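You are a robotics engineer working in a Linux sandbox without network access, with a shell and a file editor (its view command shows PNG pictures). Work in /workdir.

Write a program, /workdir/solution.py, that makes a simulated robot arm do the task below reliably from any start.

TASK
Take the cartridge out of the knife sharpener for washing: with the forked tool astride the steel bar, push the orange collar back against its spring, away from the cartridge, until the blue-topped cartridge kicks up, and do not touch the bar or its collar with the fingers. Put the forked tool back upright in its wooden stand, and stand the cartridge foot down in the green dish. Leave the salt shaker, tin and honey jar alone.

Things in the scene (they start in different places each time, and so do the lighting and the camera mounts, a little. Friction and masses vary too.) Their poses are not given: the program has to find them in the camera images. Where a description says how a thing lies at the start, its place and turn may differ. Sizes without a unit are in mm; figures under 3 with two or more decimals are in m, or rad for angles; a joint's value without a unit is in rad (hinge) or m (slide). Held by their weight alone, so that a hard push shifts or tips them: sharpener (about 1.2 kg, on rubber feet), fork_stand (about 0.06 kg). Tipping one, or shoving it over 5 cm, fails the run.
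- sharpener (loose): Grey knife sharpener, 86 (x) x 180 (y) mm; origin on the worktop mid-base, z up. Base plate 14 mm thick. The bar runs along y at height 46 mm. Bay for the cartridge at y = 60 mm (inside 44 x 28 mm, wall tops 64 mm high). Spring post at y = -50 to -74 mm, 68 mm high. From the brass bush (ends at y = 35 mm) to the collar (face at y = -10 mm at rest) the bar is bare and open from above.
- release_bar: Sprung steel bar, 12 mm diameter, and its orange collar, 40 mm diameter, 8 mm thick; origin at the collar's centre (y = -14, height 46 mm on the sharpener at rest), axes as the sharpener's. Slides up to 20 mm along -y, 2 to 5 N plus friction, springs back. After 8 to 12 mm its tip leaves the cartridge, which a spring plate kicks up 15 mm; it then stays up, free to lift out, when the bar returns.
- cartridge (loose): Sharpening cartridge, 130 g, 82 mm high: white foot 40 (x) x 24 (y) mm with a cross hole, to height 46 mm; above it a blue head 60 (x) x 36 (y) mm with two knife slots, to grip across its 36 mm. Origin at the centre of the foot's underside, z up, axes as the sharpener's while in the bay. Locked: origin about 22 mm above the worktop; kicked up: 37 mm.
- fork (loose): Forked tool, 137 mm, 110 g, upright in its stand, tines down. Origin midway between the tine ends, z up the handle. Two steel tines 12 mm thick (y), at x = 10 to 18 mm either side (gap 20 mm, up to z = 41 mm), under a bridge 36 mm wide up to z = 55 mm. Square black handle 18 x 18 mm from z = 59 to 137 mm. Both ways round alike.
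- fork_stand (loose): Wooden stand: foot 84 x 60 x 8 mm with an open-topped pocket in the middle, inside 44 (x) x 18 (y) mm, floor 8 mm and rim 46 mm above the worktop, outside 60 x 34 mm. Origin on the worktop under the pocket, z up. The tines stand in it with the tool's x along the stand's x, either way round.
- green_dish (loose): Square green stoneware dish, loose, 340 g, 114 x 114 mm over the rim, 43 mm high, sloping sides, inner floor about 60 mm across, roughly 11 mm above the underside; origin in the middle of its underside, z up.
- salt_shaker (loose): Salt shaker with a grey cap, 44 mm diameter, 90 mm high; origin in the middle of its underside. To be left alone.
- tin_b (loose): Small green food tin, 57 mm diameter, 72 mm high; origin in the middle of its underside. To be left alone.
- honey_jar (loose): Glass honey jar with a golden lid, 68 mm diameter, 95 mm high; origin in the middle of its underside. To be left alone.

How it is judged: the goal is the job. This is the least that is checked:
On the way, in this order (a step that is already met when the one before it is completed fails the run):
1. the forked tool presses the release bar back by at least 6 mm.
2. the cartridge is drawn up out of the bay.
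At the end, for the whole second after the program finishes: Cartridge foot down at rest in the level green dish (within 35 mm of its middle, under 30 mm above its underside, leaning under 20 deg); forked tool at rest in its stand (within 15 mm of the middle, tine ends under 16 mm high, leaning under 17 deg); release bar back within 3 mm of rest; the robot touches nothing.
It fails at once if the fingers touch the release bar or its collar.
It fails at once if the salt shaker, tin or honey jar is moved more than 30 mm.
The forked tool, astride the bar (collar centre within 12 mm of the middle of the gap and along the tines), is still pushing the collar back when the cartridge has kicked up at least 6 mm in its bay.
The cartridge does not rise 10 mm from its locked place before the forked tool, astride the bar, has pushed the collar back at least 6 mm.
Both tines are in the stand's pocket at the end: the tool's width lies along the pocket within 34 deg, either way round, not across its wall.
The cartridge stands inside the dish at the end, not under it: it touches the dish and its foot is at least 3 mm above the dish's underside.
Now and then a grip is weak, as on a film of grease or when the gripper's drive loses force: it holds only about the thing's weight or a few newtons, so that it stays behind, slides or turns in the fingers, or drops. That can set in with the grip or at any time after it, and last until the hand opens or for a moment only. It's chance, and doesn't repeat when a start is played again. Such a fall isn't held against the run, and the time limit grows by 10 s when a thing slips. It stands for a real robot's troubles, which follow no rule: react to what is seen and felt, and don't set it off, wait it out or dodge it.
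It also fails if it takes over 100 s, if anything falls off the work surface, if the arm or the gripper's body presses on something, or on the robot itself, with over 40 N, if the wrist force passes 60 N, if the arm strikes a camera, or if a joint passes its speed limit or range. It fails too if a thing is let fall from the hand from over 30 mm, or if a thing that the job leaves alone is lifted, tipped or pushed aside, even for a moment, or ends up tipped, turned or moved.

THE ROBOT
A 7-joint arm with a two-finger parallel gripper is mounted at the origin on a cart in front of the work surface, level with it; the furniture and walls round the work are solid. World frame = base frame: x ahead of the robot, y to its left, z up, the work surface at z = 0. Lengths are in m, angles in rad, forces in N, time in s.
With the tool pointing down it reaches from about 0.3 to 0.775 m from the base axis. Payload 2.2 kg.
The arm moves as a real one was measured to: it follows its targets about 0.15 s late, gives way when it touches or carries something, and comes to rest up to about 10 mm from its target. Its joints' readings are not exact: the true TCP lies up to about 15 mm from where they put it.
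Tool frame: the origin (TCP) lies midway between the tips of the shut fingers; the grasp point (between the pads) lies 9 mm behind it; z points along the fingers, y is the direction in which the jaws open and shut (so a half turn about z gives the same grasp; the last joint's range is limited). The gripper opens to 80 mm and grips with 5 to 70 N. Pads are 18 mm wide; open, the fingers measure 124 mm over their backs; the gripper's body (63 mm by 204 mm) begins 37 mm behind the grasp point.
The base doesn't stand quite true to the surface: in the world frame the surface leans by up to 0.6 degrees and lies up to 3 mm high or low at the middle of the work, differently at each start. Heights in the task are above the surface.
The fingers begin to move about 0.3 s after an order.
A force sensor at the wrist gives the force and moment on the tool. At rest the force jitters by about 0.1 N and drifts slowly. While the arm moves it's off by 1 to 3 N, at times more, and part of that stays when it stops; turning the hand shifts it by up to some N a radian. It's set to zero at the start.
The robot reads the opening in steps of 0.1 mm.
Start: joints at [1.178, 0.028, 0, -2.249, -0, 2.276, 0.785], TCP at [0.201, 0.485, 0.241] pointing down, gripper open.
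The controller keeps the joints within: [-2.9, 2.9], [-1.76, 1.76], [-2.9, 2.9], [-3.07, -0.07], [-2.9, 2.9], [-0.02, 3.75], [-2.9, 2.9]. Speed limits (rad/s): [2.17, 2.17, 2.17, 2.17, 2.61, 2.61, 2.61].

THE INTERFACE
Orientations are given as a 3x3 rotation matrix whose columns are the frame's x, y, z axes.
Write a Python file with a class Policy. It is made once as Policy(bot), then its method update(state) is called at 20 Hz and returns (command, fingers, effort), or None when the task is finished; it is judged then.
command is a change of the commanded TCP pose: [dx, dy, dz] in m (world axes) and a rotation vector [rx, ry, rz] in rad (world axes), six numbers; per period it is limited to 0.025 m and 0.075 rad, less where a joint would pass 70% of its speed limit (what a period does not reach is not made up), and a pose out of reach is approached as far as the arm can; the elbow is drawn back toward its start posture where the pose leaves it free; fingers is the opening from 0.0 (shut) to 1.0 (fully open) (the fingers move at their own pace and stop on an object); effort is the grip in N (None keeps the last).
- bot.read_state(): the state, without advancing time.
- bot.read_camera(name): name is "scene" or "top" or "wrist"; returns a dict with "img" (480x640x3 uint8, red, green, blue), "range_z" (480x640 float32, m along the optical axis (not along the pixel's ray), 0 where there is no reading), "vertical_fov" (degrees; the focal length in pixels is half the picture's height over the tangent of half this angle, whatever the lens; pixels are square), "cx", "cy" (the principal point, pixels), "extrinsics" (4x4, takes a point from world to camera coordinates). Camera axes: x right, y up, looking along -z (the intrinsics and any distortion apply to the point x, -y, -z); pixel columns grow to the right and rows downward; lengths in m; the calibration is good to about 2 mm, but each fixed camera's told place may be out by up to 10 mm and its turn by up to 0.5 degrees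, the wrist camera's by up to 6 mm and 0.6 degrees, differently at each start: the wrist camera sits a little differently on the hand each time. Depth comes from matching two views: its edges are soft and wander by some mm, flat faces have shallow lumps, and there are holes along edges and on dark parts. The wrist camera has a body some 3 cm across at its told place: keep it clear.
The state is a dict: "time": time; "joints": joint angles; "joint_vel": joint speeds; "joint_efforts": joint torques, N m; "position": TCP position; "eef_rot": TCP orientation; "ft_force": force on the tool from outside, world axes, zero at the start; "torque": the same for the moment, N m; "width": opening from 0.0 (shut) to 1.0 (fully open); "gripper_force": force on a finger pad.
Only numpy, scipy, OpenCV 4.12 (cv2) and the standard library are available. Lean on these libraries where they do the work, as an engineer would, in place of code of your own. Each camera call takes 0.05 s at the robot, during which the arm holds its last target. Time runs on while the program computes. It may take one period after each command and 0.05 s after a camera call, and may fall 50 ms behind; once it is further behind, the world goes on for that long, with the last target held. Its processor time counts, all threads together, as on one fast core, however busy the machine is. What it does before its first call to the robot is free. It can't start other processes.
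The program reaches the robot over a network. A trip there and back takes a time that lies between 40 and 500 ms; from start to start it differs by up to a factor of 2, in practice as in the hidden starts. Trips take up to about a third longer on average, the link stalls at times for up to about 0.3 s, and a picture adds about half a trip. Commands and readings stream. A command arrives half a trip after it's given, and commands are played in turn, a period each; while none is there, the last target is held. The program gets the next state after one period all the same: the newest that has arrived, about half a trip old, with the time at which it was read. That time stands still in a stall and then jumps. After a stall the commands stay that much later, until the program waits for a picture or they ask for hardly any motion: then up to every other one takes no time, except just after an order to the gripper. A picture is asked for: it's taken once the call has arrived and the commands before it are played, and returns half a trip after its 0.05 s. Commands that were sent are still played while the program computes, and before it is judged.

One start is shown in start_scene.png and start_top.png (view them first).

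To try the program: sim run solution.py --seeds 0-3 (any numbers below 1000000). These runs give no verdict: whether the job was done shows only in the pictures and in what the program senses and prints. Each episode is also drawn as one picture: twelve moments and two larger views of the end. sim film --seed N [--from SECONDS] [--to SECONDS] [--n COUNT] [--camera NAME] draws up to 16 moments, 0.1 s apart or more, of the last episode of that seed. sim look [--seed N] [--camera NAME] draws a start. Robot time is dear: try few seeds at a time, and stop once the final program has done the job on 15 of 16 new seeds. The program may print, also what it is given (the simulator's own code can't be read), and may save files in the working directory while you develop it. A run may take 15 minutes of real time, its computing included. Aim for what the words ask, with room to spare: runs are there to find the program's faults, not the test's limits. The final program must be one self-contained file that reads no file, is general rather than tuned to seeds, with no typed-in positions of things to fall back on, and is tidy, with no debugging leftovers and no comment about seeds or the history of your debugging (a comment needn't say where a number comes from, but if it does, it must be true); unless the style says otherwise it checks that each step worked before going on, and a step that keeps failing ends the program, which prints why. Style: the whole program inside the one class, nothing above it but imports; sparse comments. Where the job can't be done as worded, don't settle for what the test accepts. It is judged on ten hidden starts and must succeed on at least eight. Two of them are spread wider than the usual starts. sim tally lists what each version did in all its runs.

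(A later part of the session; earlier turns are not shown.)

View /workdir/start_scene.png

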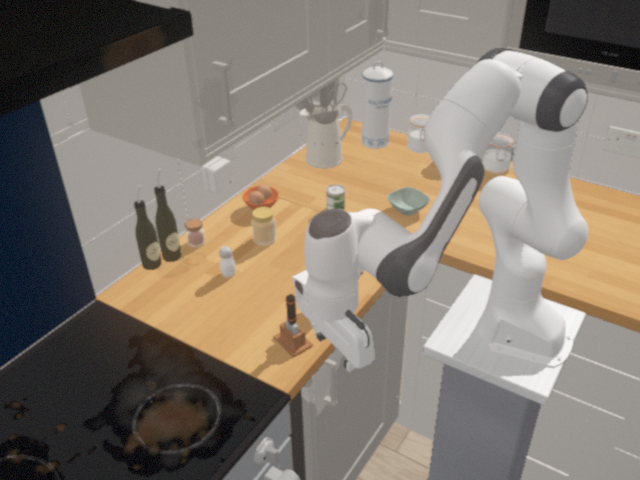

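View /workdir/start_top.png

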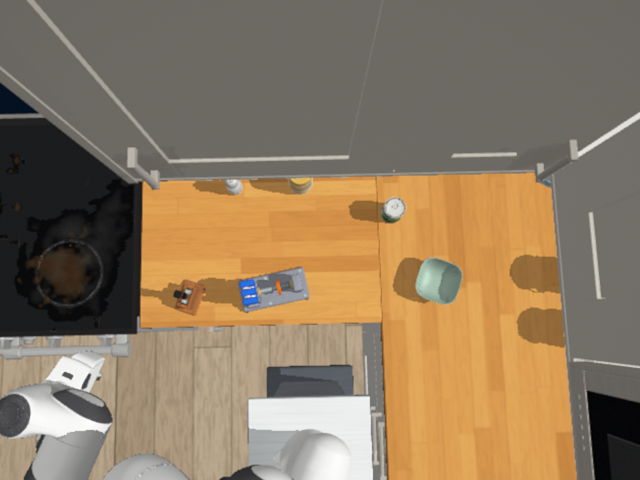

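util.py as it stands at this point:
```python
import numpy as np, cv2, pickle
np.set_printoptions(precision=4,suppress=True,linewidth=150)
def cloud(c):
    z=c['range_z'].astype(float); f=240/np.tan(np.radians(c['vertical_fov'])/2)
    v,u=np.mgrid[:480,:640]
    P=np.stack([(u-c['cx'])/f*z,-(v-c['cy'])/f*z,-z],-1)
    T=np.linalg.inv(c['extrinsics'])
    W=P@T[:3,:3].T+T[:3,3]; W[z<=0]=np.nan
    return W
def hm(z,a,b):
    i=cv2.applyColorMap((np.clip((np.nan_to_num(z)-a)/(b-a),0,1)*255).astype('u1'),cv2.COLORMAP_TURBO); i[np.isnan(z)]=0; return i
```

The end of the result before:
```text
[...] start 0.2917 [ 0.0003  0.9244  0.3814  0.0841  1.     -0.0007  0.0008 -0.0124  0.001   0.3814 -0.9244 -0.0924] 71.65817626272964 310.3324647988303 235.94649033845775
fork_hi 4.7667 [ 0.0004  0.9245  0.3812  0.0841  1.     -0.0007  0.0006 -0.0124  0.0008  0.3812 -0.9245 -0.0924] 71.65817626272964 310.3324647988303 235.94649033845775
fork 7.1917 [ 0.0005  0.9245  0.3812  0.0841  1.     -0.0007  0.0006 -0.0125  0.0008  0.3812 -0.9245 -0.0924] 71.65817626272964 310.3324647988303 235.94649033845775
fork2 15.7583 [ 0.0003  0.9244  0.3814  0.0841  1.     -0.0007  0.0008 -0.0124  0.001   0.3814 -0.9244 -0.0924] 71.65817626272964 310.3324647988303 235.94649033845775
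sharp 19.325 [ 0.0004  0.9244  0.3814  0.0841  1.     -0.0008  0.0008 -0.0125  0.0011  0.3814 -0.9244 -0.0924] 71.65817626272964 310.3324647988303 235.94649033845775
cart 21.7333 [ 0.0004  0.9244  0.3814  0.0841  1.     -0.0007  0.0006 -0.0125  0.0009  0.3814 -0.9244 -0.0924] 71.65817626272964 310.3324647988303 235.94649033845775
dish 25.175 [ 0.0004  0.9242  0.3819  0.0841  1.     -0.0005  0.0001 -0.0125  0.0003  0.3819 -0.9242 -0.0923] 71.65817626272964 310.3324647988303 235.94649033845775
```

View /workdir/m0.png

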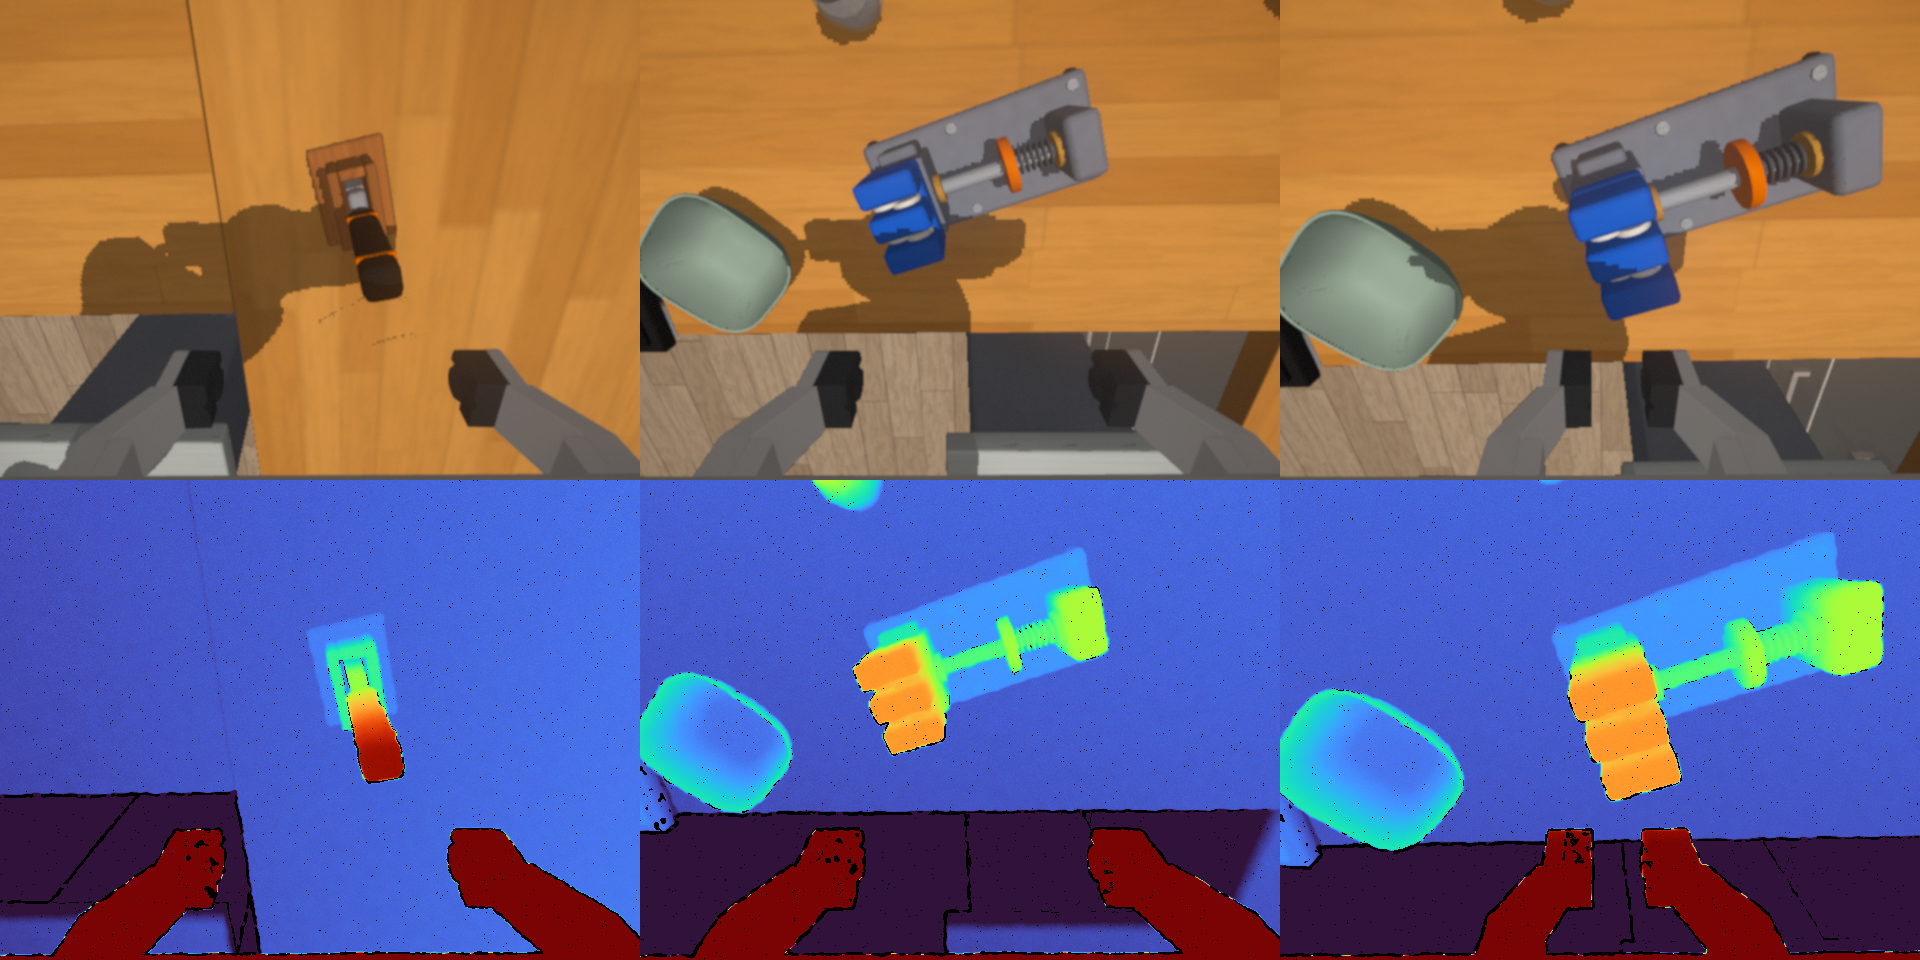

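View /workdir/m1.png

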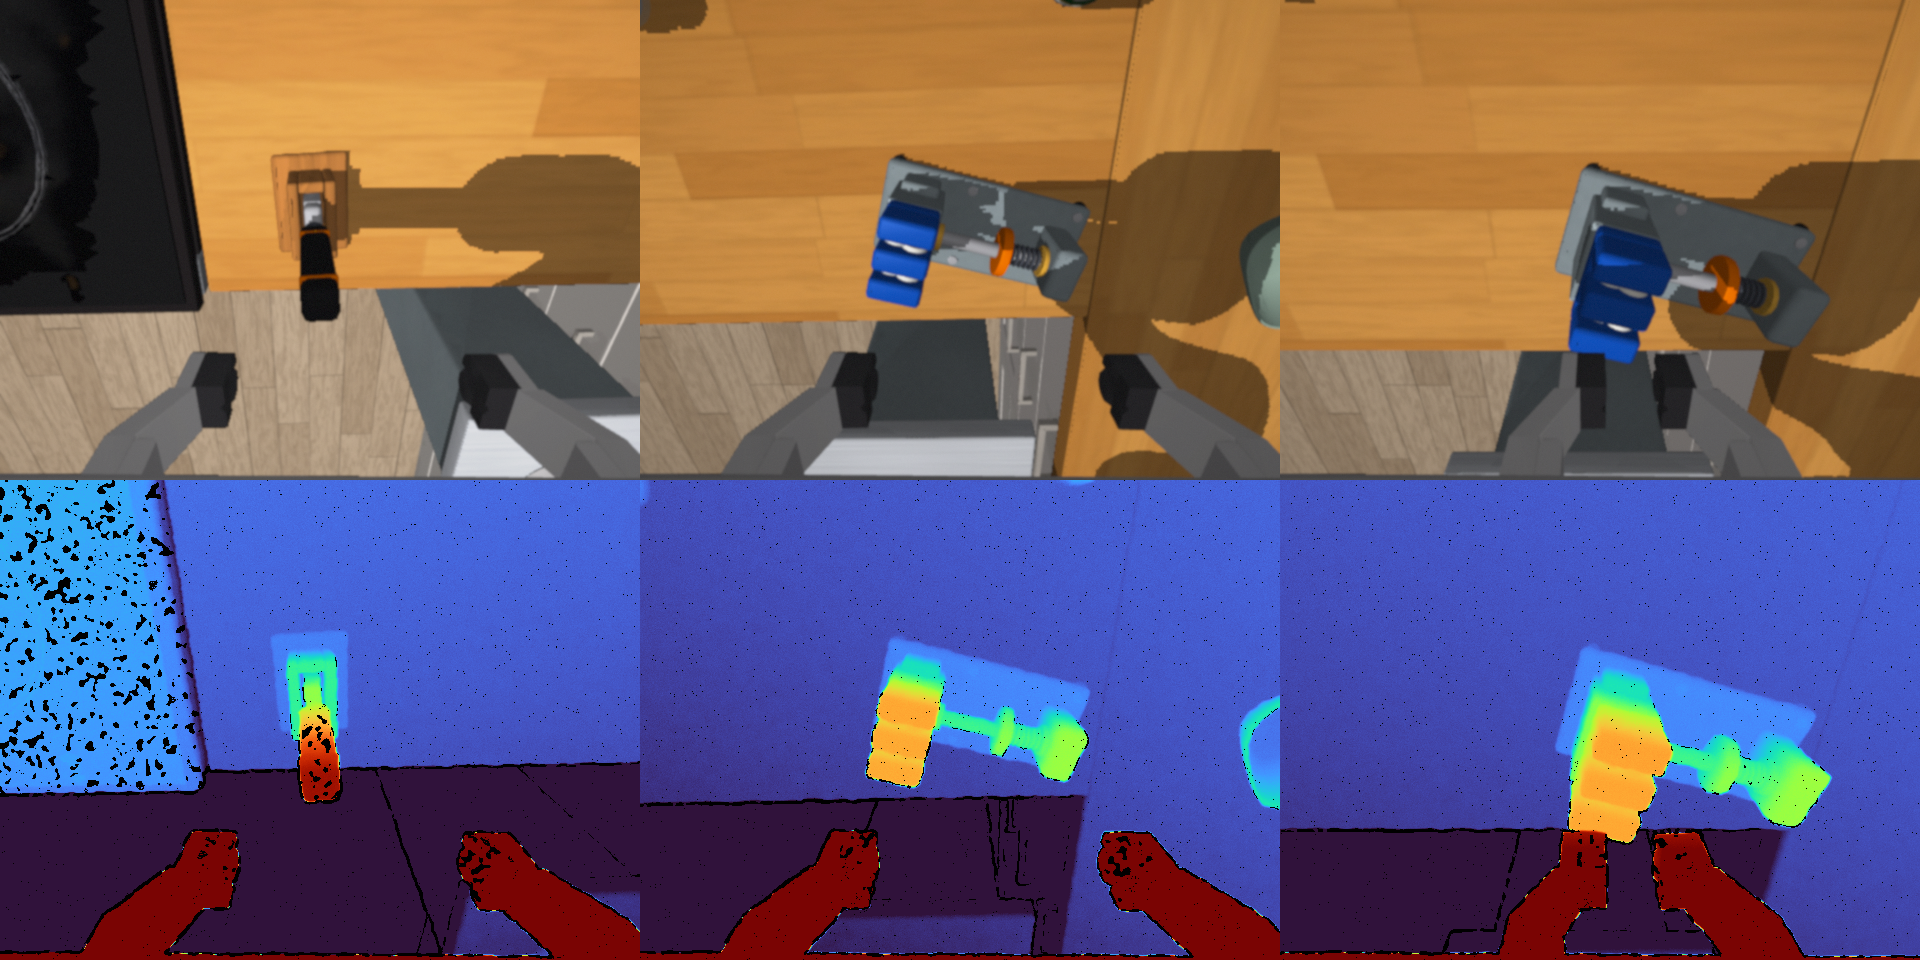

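```bash
cd /workdir; python3 -c "
from util import *
from scipy.spatial.transform import Rotation as Rot
for k in (0,1):
    log,pics=pickle.load(open('data/ex1_%d.pkl'%k,'rb'))
    for i,(st,p,R) in enumerate(log):
        if (k==0 and (i%5==0)) or (k==1 and i%13==0): print(i,'%.2f'%st['time'],p*1e3,np.round((st['position']-p)*1e3,1),np.round(np.degrees(Rot.from_matrix(st['eef_rot']@R.T).as_rotvec()),2),np.round(st['ft_force'],1),round(st['width'],3))
    print()
o=[]
for k in (0,1):
    log,pics=pickle.load(open('data/ex1_%d.pkl'%k,'rb'))
    P={t:c for t,c,s in pics}
    g=lambda a:cv2.resize((255*(a[...,::-1]/255.)**.6).astype('u1'),None,fx=3.4,fy=3.4,interpolation=2)
    o.append(np.hstack([g(P['fork']['img'][120:330,250:430]),g(P['fork']['img'][270:480,150:540])]))
cv2.imwrite('m.png',np.vstack(o))
"
```

View /workdir/m.png

```text
0 0.00 [200.9296 483.8023 240.6014] [-0.2  0.6 -0. ] [-0.    0.    0.06] [0. 0. 0.] 1.001
5 0.60 [207.8609 462.5028 240.857 ] [-7.1 21.8 -0.4] [-0.02  0.01  1.88] [-0.1  0.3  0.1] 1.001
10 0.85 [223.2941 415.0778 241.4262] [-14.5  56.5  -6.6] [-0.79  0.38  4.6 ] [-0.7  0.7 -0.6] 1.001
15 1.10 [245.4579 346.9702 242.2436] [-18.3  81.   -7.6] [-1.38  1.03  6.35] [-1.2  0.7 -0.1] 1.001
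20 1.35 [272.5811 263.6227 243.2439] [-22.4  96.2  -6.5] [-1.54  1.6   7.47] [-0.4  0.4  0.6] 1.001
25 1.60 [302.8925 170.4782 244.3617] [-23.9 105.9  -6.8] [-1.18  1.58  8.21] [-1.2  2.  -1.3] 1.001
30 1.85 [334.6209  72.9795 245.5319] [-24.8 109.3  -6.4] [-0.37  1.12  8.64] [0.1 0.5 2.4] 1.001
35 2.10 [365.995  -23.4307 246.689 ] [-26.9 106.2  -4. ] [0.23 0.4  8.59] [-0.1  0.2  0.4] 1.001
40 2.35 [ 395.2436 -113.3095  247.7676] [-34.4  99.4  -0. ] [ 0.92 -0.54  8.1 ] [-1.3  0.1  0.8] 1.001
45 2.60 [ 420.5956 -191.2142  248.7026] [-37.3  86.4   5.5] [ 0.41 -0.94  7.35] [-2.   0.2  0.9] 1.001
50 2.85 [ 440.2797 -251.7019  249.4286] [-32.   69.3   4.8] [-0.23 -0.69  5.93] [-1.  -0.6 -0. ] 1.001
55 3.10 [ 452.5247 -289.3298  249.8802] [-22.   45.5   3.7] [-0.54 -0.53  3.73] [-1.6 -0.6 -0.2] 1.001
60 3.35 [ 455.7743 -299.3155  250.    ] [-9.1 12.9  1.1] [-1.18 -0.71  0.98] [-2.4 -1.3 -0.3] 1.001
65 3.60 [ 455.7743 -299.3155  250.    ] [-0.9 -0.3 -1.8] [-1.47 -0.5  -0.21] [-1.6 -0.2 -0.5] 1.001
70 3.85 [ 455.7743 -299.3155  250.    ] [ 0.2  0.2 -2. ] [-1.27 -0.45 -0.13] [-1.8  0.3 -0.2] 1.001
75 4.10 [ 455.7743 -299.3155  250.    ] [ 0.5  0.1 -2.4] [-1.11 -0.51 -0.14] [-2.   0.2 -0.2] 1.001
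80 4.35 [ 455.7743 -299.3155  250.    ] [ 1.   0.3 -2.7] [-0.97 -0.58 -0.13] [-2.   0.2  0.1] 1.001
85 4.60 [ 455.7743 -299.3155  249.5288] [ 1.4  0.4 -2.5] [-0.84 -0.65 -0.12] [-1.8 -0.  -0.1] 1.001
90 5.01 [ 455.7743 -299.3155  235.96  ] [ 1.6  0.4 10.8] [-0.69 -0.72 -0.13] [-2.1  0.   0.1] 1.001
95 5.26 [ 455.7743 -299.3155  212.6413] [-0.6  1.8 27.1] [-0.31 -0.03 -0.13] [-1.8  0.5 -0.5] 1.001
100 5.51 [ 455.7743 -299.3155  191.76  ] [-3.9  2.7 24.4] [-0.06  1.4  -0.11] [-1.7 -0.1  0.1] 1.001
105 5.76 [ 455.7743 -299.3155  185.    ] [-3.5  2.3  8.3] [-0.21  1.65 -0.27] [-2.   0.3 -0.5] 1.001
110 6.01 [ 455.7743 -299.3155  185.    ] [-2.7  1.7 -0. ] [-0.23  1.55 -0.33] [-2.   0.1 -0.1] 1.001
115 6.26 [ 455.7743 -299.3155  185.    ] [-2.3  1.6 -0.4] [-0.11  1.37 -0.36] [-2.   0.1  0.1] 1.001
120 6.51 [ 455.7743 -299.3155  185.    ] [-2.   1.9 -0.7] [ 0.05  1.26 -0.37] [-1.8 -0.1  0. ] 1.001
125 6.76 [ 455.7743 -299.3155  185.    ] [-1.8  2.1 -1. ] [ 0.2   1.16 -0.38] [-1.9  0.   0.2] 1.001
130 7.01 [ 456.7743 -299.3155  185.    ] [-2.5  2.4 -1.2] [ 0.33  1.07 -0.39] [-1.8 -0.1  0.1] 1.001
135 7.42 [ 457.7743 -299.3155  185.    ] [-3.   2.7 -1.4] [ 0.45  0.93 -0.38] [-2.  -0.3 -0. ] 1.001
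140 7.67 [ 457.7743 -299.3155  185.    ] [-2.2  3.6 -1.5] [ 0.52  0.82 -0.28] [-1.9 -0.2  0. ] 1.001
145 7.92 [ 459.7743 -299.3155  185.    ] [-4.2  3.5 -1.6] [ 0.62  0.76 -0.32] [-2.  -0.2  0.1] 1.001
150 8.17 [ 459.7743 -299.3155  185.    ] [-3.   4.  -1.1] [ 0.67  0.62 -0.25] [-1.7 -0.1  0.1] 1.001
155 8.42 [ 459.7743 -299.3155  185.    ] [-2.3  4.3 -0.8] [ 0.73  0.52 -0.21] [-1.9 -0.1  0.1] 1.001
160 8.67 [ 461.7743 -299.3155  185.    ] [-4.3  4.3 -0.9] [ 0.81  0.48 -0.23] [-2.  0. -0.] 1.001
165 8.92 [ 461.7743 -299.3155  185.    ] [-2.8  4.8 -0. ] [ 0.83  0.33 -0.12] [-2.2  0.  -0.1] 1.001
170 9.17 [ 461.7743 -299.3155  185.    ] [-2.6  4.8  0.1] [ 0.88  0.27 -0.13] [-2.  -0.2 -0. ] 1.001
175 9.42 [ 459.7743 -299.3155  185.    ] [-0.5  4.9  0. ] [ 0.94  0.24 -0.13] [-1.9 -0.  -0.1] 1.001
180 9.67 [ 459.7743 -299.3155  185.    ] [-1.2  3.9 -0. ] [ 0.94  0.24 -0.21] [-1.8 -0.1  0. ] 1.001
185 9.92 [ 459.7743 -299.3155  185.    ] [-1.1  4.1 -0.1] [ 0.96  0.24 -0.14] [-1.9 -0.1 -0.1] 1.001
190 10.17 [ 457.7743 -299.3155  185.    ] [ 0.8  4.  -0.1] [ 0.97  0.24 -0.11] [-1.9  0.1  0.2] 1.001
195 10.42 [ 457.7743 -299.3155  185.    ] [ 0.1  2.9 -0.1] [ 0.95  0.25 -0.18] [-1.8  0.  -0.1] 1.001
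200 10.67 [ 456.7743 -299.3155  185.    ] [ 1.3  3.2 -0.2] [ 0.97  0.25 -0.11] [-1.7  0.  -0. ] 1.001
205 10.92 [ 455.7743 -299.3155  185.    ] [ 2.   2.9 -0.2] [ 0.97  0.26 -0.11] [-1.5  0.1  0.1] 1.001
210 11.17 [ 455.7743 -299.3155  185.    ] [ 1.   2.3 -0.7] [ 1.    0.33 -0.17] [-1.6 -0.1 -0. ] 1.001
215 11.42 [ 455.7743 -297.3155  185.    ] [ 1.2  0.6 -0.8] [ 1.01  0.32 -0.12] [-1.7 -0.  -0.1] 1.001
220 11.67 [ 455.7743 -297.3155  185.    ] [ 1.4  1.5 -1.1] [ 1.05  0.35 -0.01] [-2.  -0.4 -0.2] 1.001
225 11.92 [ 455.7743 -297.3155  185.    ] [ 1.6  2.4 -1.4] [1.08 0.38 0.09] [-1.9 -0.1 -0.1] 1.001
230 12.17 [ 455.7743 -295.3155  185.    ] [ 1.4  0.2 -1.4] [1.09 0.38 0.09] [-1.8 -0.2 -0.1] 1.001
235 12.42 [ 455.7743 -295.3155  185.    ] [ 1.8  1.8 -1.9] [1.15 0.42 0.25] [-1.9 -0.2  0.2] 1.001
240 12.67 [ 455.7743 -295.3155  185.    ] [ 1.8  2.  -2. ] [1.16 0.43 0.28] [-1.9 -0.   0.3] 1.001
245 12.92 [ 455.7743 -293.3155  185.    ] [ 1.8 -0.1 -2. ] [1.16 0.43 0.29] [-1.9 -0.   0.3] 1.001
250 13.17 [ 455.7743 -293.3155  185.    ] [ 2.2  1.8 -2.6] [1.23 0.48 0.45] [-1.8  0.2  0.2] 1.001
255 13.42 [ 455.7743 -293.3155  185.    ] [ 2.1  1.7 -2.6] [1.23 0.49 0.44] [-1.9 -0.2  0.1] 1.001
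260 13.67 [ 455.7743 -293.3155  187.    ] [ 2.1  1.7 -4.6] [1.23 0.49 0.45] [-1.6 -0.1  0.1] 1.001
265 13.92 [ 455.7743 -293.3155  187.    ] [ 2.1  1.7 -4.5] [1.23 0.48 0.47] [-1.8 -0.   0.1] 1.001
270 14.17 [ 455.7743 -293.3155  188.    ] [ 2.1  1.7 -5.5] [1.23 0.48 0.47] [-1.7 -0.2  0. ] 1.001
275 14.42 [ 455.7743 -293.3155  189.    ] [ 2.2  1.6 -6.2] [1.21 0.45 0.48] [-2.  -0.1 -0.4] 1.001
280 14.67 [ 455.7743 -293.3155  189.    ] [ 2.7  1.4 -4.2] [1.1  0.27 0.48] [-1.7 -0.  -0. ] 1.001
285 14.92 [ 455.7743 -293.3155  191.    ] [ 2.7  1.4 -6.2] [1.1  0.27 0.48] [-1.8  0.1 -0.2] 1.001
290 15.17 [ 455.7743 -293.3155  191.    ] [ 2.8  1.3 -5.6] [1.07 0.22 0.49] [-1.9 -0.2 -0.2] 1.001
295 15.42 [ 455.7743 -293.3155  191.    ] [ 3.1  1.2 -4.4] [1.01 0.11 0.49] [-1.7 -0.1 -0.2] 1.001
300 15.82 [ 456.4333 -286.4837  191.1443] [ 2.5 -5.7 -4.5] [1.01 0.11 0.49] [-1.7 -0.1 -0.3] 1.001
305 16.07 [ 460.0491 -248.9955  191.936 ] [  0.6 -38.8  -5.6] [1.11 0.13 0.48] [-2.3 -1.4 -0.6] 1.001
310 16.32 [ 465.977  -187.5361  193.234 ] [  0.2 -64.4  -7.6] [1.65 0.6  0.65] [-1.2 -0.4  0.1] 1.001
315 16.57 [ 473.2537 -112.0935  194.8273] [ -0.7 -75.1  -6.8] [1.88 1.24 0.93] [-2.4 -0.4 -0.6] 1.001
320 16.82 [480.9157 -32.6558 196.5049] [ -2.7 -77.5  -6.2] [1.57 1.49 1.17] [-1.6  0.6 -1. ] 1.001
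325 17.07 [487.9997  40.7892 198.056 ] [ -4.6 -71.2  -5.1] [1.14 1.48 1.31] [-2.6  0.4 -0.4] 1.001
330 17.32 [493.5422  98.2534 199.2696] [ -8.7 -57.5  -4.3] [0.95 1.18 1.15] [-1.4 -0.5 -1.3] 1.001
335 17.57 [496.5801 129.7489 199.9348] [ -9.9 -31.7   2.1] [0.71 0.2  0.97] [-2.2  0.7 -0. ] 1.001
340 17.82 [496.8781 132.8385 200.    ] [-6.1 -2.8  1.3] [ 0.74 -0.03  0.73] [-1.6  0.6 -0.6] 1.001
345 18.07 [496.8781 132.8385 200.    ] [-3.5  0.9 -0.2] [0.8  0.04 0.42] [-1.5  0.1  0.1] 1.001
350 18.32 [496.8781 132.8385 200.    ] [-3.1  0.  -0.2] [0.73 0.01 0.33] [-1.6 -0.1 -0. ] 1.001
355 18.57 [496.8781 132.8385 200.    ] [-3.1  0.2 -0.3] [0.65 0.   0.37] [-1.9 -0.2  0.2] 1.001
360 18.82 [496.8781 132.8385 200.    ] [-2.9 -0.  -0.4] [ 0.59 -0.01  0.36] [-1.8 -0.2 -0. ] 1.001
365 19.22 [496.8781 135.876  196.9625] [-2.9 -3.1  2.6] [ 0.5  -0.03  0.37] [-1.7 -0.3  0. ] 1.001
370 19.47 [496.8781 150.4385 182.4   ] [ -3.7 -15.7  16. ] [0.47 0.1  0.52] [-1.8 -0.7  0.5] 1.001
375 19.72 [496.8781 168.751  164.0875] [ -7.9 -20.1  22.1] [0.51 0.98 0.57] [-2.2 -0.4  0.5] 0.763
380 19.97 [496.8781 181.4385 151.4   ] [ -8.3 -14.2  15.6] [0.57 1.17 0.57] [-1.7  0.2  0.1] 0.453
385 20.22 [496.8781 182.8385 150.    ] [-7.4 -2.2  2.6] [0.55 1.25 0.51] [-2.   0.7 -0.1] 0.23
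390 20.47 [496.8781 182.8385 150.    ] [-5.4 -0.7  0.4] [0.47 1.17 0.38] [-1.6 -0.2 -0.2] 0.225
395 20.72 [496.8781 182.8385 150.    ] [-5.  -1.1  0.5] [0.34 1.11 0.37] [-1.7 -0.2  0.1] 0.225
400 20.97 [496.8781 182.8385 150.    ] [-4.9 -1.3  0.4] [0.22 1.07 0.4 ] [-1.7 -0.1  0.1] 0.225
405 21.22 [496.8781 182.8385 150.    ] [-4.8 -1.5  0.3] [0.11 1.04 0.41] [-1.7 -0.2  0.1] 0.225
410 21.62 [495.9319 185.741  150.4809] [-3.7 -4.6 -0.3] [-0.05  0.99  0.44] [-1.7 -0.1  0.1] 0.225
415 21.88 [490.7401 201.6678 153.12  ] [  1.1 -18.6  -2.7] [-0.07  0.95  0.61] [-1.6 -0.8  0.2] 0.225
420 22.12 [482.2285 227.7788 157.4466] [  5.7 -29.1  -5.4] [-0.    0.72  0.85] [-1.2 -0.2 -0.6] 0.451
425 22.38 [471.7804 259.8305 162.7575] [  9.3 -35.   -7.3] [0.17 0.25 0.92] [-1.7 -0.8 -0. ] 0.761
430 22.62 [460.7789 293.5795 168.3497] [ 10.8 -35.7  -7.4] [ 0.63 -0.38  0.94] [-1.9 -0.4  0.3] 0.993
435 22.88 [450.6074 324.7825 173.52  ] [  9.  -33.1  -5.4] [ 1.01 -0.7   0.89] [-1.6  0.   0.2] 1.001
440 23.12 [442.6491 349.1962 177.5653] [  5.7 -26.7  -3. ] [ 1.2  -0.65  0.8 ] [-2.2  0.1 -1. ] 1.001
445 23.38 [438.2872 362.577  179.7825] [  2.1 -15.3  -1.7] [ 1.29 -0.48  0.68] [-2.  -0.2  0.2] 1.001
450 23.62 [437.8594 363.8896 180.    ] [-2.  -2.   0.1] [ 1.3  -0.33  0.6 ] [-1.9 -0.2  0.1] 1.001
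455 23.88 [437.8594 363.8896 180.    ] [-2.  -0.3 -0. ] [ 1.23 -0.24  0.51] [-1.6 -0.   0. ] 1.001
460 24.12 [437.8594 363.8896 180.    ] [-1.5 -0.8 -0.1] [ 1.13 -0.31  0.47] [-1.7 -0.2  0.1] 1.001
465 24.38 [437.8594 363.8896 180.    ] [-1.4 -0.8 -0.2] [ 1.02 -0.39  0.5 ] [-1.7 -0.1  0.1] 1.001
470 24.62 [437.8594 363.8896 180.    ] [-1.2 -1.  -0.3] [ 0.93 -0.46  0.5 ] [-1.9  0.1 -0.1] 1.001

0 0.00 [200.9092 484.3326 240.6027] [-0.2  0.1 -0. ] [-0.    0.    0.06] [0. 0. 0.] 1.001
13 1.00 [232.7353 465.1135 241.8922] [-18.2  13.   -1.7] [-0.07  0.01  6.8 ] [-0.2  0.3  0.5] 1.001
26 1.64 [299.4333 424.836  244.5945] [-27.3  21.9  -5.3] [-0.24  0.04 10.97] [ 0.3 -0.2 -0.3] 1.001
39 2.30 [372.6697 380.61   247.5617] [-27.6  16.9  -4.5] [ 0.03 -0.33 10.75] [ 0.5 -0.3 -0. ] 1.001
52 2.95 [424.1112 349.5455 249.6458] [-17.3   7.5  -1.1] [ 0.33 -1.26  7.  ] [-0.5 -0.7  0.2] 1.001
65 3.60 [432.8528 344.2666 250.    ] [ 0.4 -2.7 -0.8] [-0.   -1.31  1.29] [-0.5 -0.5  0.2] 1.001
78 4.25 [432.8528 344.2666 250.    ] [ 0.  -2.  -0.9] [ 0.09 -1.21  1.05] [-0.6 -0.4  0.1] 1.001
91 5.07 [432.8528 344.2666 231.6863] [-0.2 -1.8 16.7] [ 0.14 -1.08  1.  ] [-0.6 -0.5  0.3] 1.001
104 5.72 [432.8528 344.2666 185.    ] [-1.9 -4.1 11.7] [-1.61  0.56  1.05] [-0.1 -0.7  0.1] 1.001
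117 6.37 [432.8528 344.2666 185.    ] [-1.  -3.2 -0.1] [-1.42  0.46  1.04] [-0.5 -0.4  0.1] 1.001
130 7.01 [433.8528 344.2666 185.    ] [-2.1 -3.  -0.2] [-1.31  0.54  1.02] [-0.4 -0.4  0.1] 1.001
143 7.84 [434.8528 344.2666 185.    ] [-2.3 -3.5 -0.1] [-1.18  0.54  0.88] [-0.9 -0.5 -0.1] 1.001
156 8.48 [436.8528 344.2666 185.    ] [-3.3 -4.2  0. ] [-1.06  0.52  0.75] [-0.4 -0.5  0. ] 1.001
169 9.14 [438.8528 344.2666 185.    ] [-3.8 -4.4  0.9] [-0.93  0.45  0.62] [-0.4 -0.5 -0.1] 1.001
182 9.79 [436.8528 344.2666 185.    ] [-2.8 -3.1  0.9] [-0.88  0.49  0.77] [-0.5 -0.4  0.2] 1.001
195 10.44 [434.8528 344.2666 185.    ] [-1.6 -2.2  0.9] [-0.84  0.53  0.86] [-0.4 -0.4 -0. ] 1.001
208 11.09 [432.8528 344.2666 185.    ] [-0.8 -1.5  0.4] [-0.84  0.6   0.86] [-0.6 -0.4  0.1] 1.001
221 11.74 [432.8528 346.2666 185.    ] [-1.6 -2.5  0.3] [-0.82  0.63  0.84] [-0.5 -0.3  0.3] 1.001
234 12.39 [432.8528 348.2666 185.    ] [-2.3 -3.7  0.3] [-0.8   0.64  0.82] [-0.4 -0.4  0.2] 1.001
247 13.04 [432.8528 350.2666 185.    ] [-3.  -4.8  0.3] [-0.79  0.65  0.81] [-0.3 -0.6  0. ] 1.001
260 13.69 [432.8528 350.2666 187.    ] [-3.7 -3.8 -1.6] [-0.77  0.66  0.81] [-0.6 -0.7 -0. ] 1.001
273 14.33 [432.8528 350.2666 189.    ] [-2.9 -3.1 -2.6] [-0.68  0.55  0.81] [-0.4 -0.4  0. ] 1.001
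286 14.98 [432.8528 350.2666 191.    ] [-2.  -2.4 -3.5] [-0.58  0.44  0.81] [-0.6 -0.4  0. ] 1.001
299 15.81 [433.2076 347.1277 191.0652] [-1.4  1.4 -2.5] [-0.49  0.32  0.81] [-0.5 -0.4 -0.1] 1.001
312 16.46 [448.3362 213.2778 193.8477] [-1.7 76.1 -8.7] [-1.35  1.33 -1.08] [-0.7 -0.5 -0.7] 1.001
325 17.11 [471.2179  10.832  198.056 ] [-5.1 78.2 -6.1] [-0.33  1.84 -1.84] [-0.4  0.5 -0.1] 1.001
338 17.76 [481.7879 -82.6857 200.    ] [-6.2 14.9  0.6] [ 0.24  0.42 -1.27] [-1.1 -1.6 -0.8] 1.001
351 18.41 [481.7879 -82.6857 200.    ] [-4.   2.4  0.4] [ 0.01  0.36 -0.61] [-0.5 -0.3  0.2] 1.001
364 19.38 [481.7879 -81.2857 198.6   ] [-4.1  0.8  1.8] [-0.03  0.36 -0.63] [-0.6 -0.2  0. ] 1.001
377 20.02 [481.7879 -40.4982 157.8125] [ -3.8 -18.   20.4] [-0.34  1.28  1.14] [-0.7 -0.5  0.5] 0.65
390 20.68 [481.7879 -32.6857 150.    ] [-2.6 -0.5  0.4] [-0.54  1.19  1.19] [-0.6 -0.4  0.1] 0.225
403 21.32 [481.7879 -32.6857 150.    ] [-2.5 -0.5  0.4] [-0.47  1.16  1.12] [-0.6 -0.4  0.1] 0.225
416 22.14 [475.1019 -76.0539 153.8728] [ 3.7 36.9 -3.5] [-0.4   1.16  0.35] [-0.7  0.1  0.8] 0.234
429 22.79 [ 452.0205 -225.7693  167.2425] [ 9.9 64.9 -9.9] [-0.83  0.35 -0.92] [-1.4 -0.9  0.6] 0.982
442 23.44 [ 432.2215 -354.1943  178.7109] [ 2.  41.9 -1.3] [-1.66 -0.87 -0.81] [-0.3 -0.5  0.7] 1.001
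455 24.09 [ 429.9961 -368.6294  180.    ] [-1.3  0.8 -0.2] [-1.44 -0.27 -0.36] [-0.5 -0.2  0.1] 1.001
468 24.74 [ 429.9961 -368.6294  180.    ] [-0.1  1.7 -0.6] [-1.02 -0.59 -0.36] [-0.6 -0.5  0.1] 1.001
```

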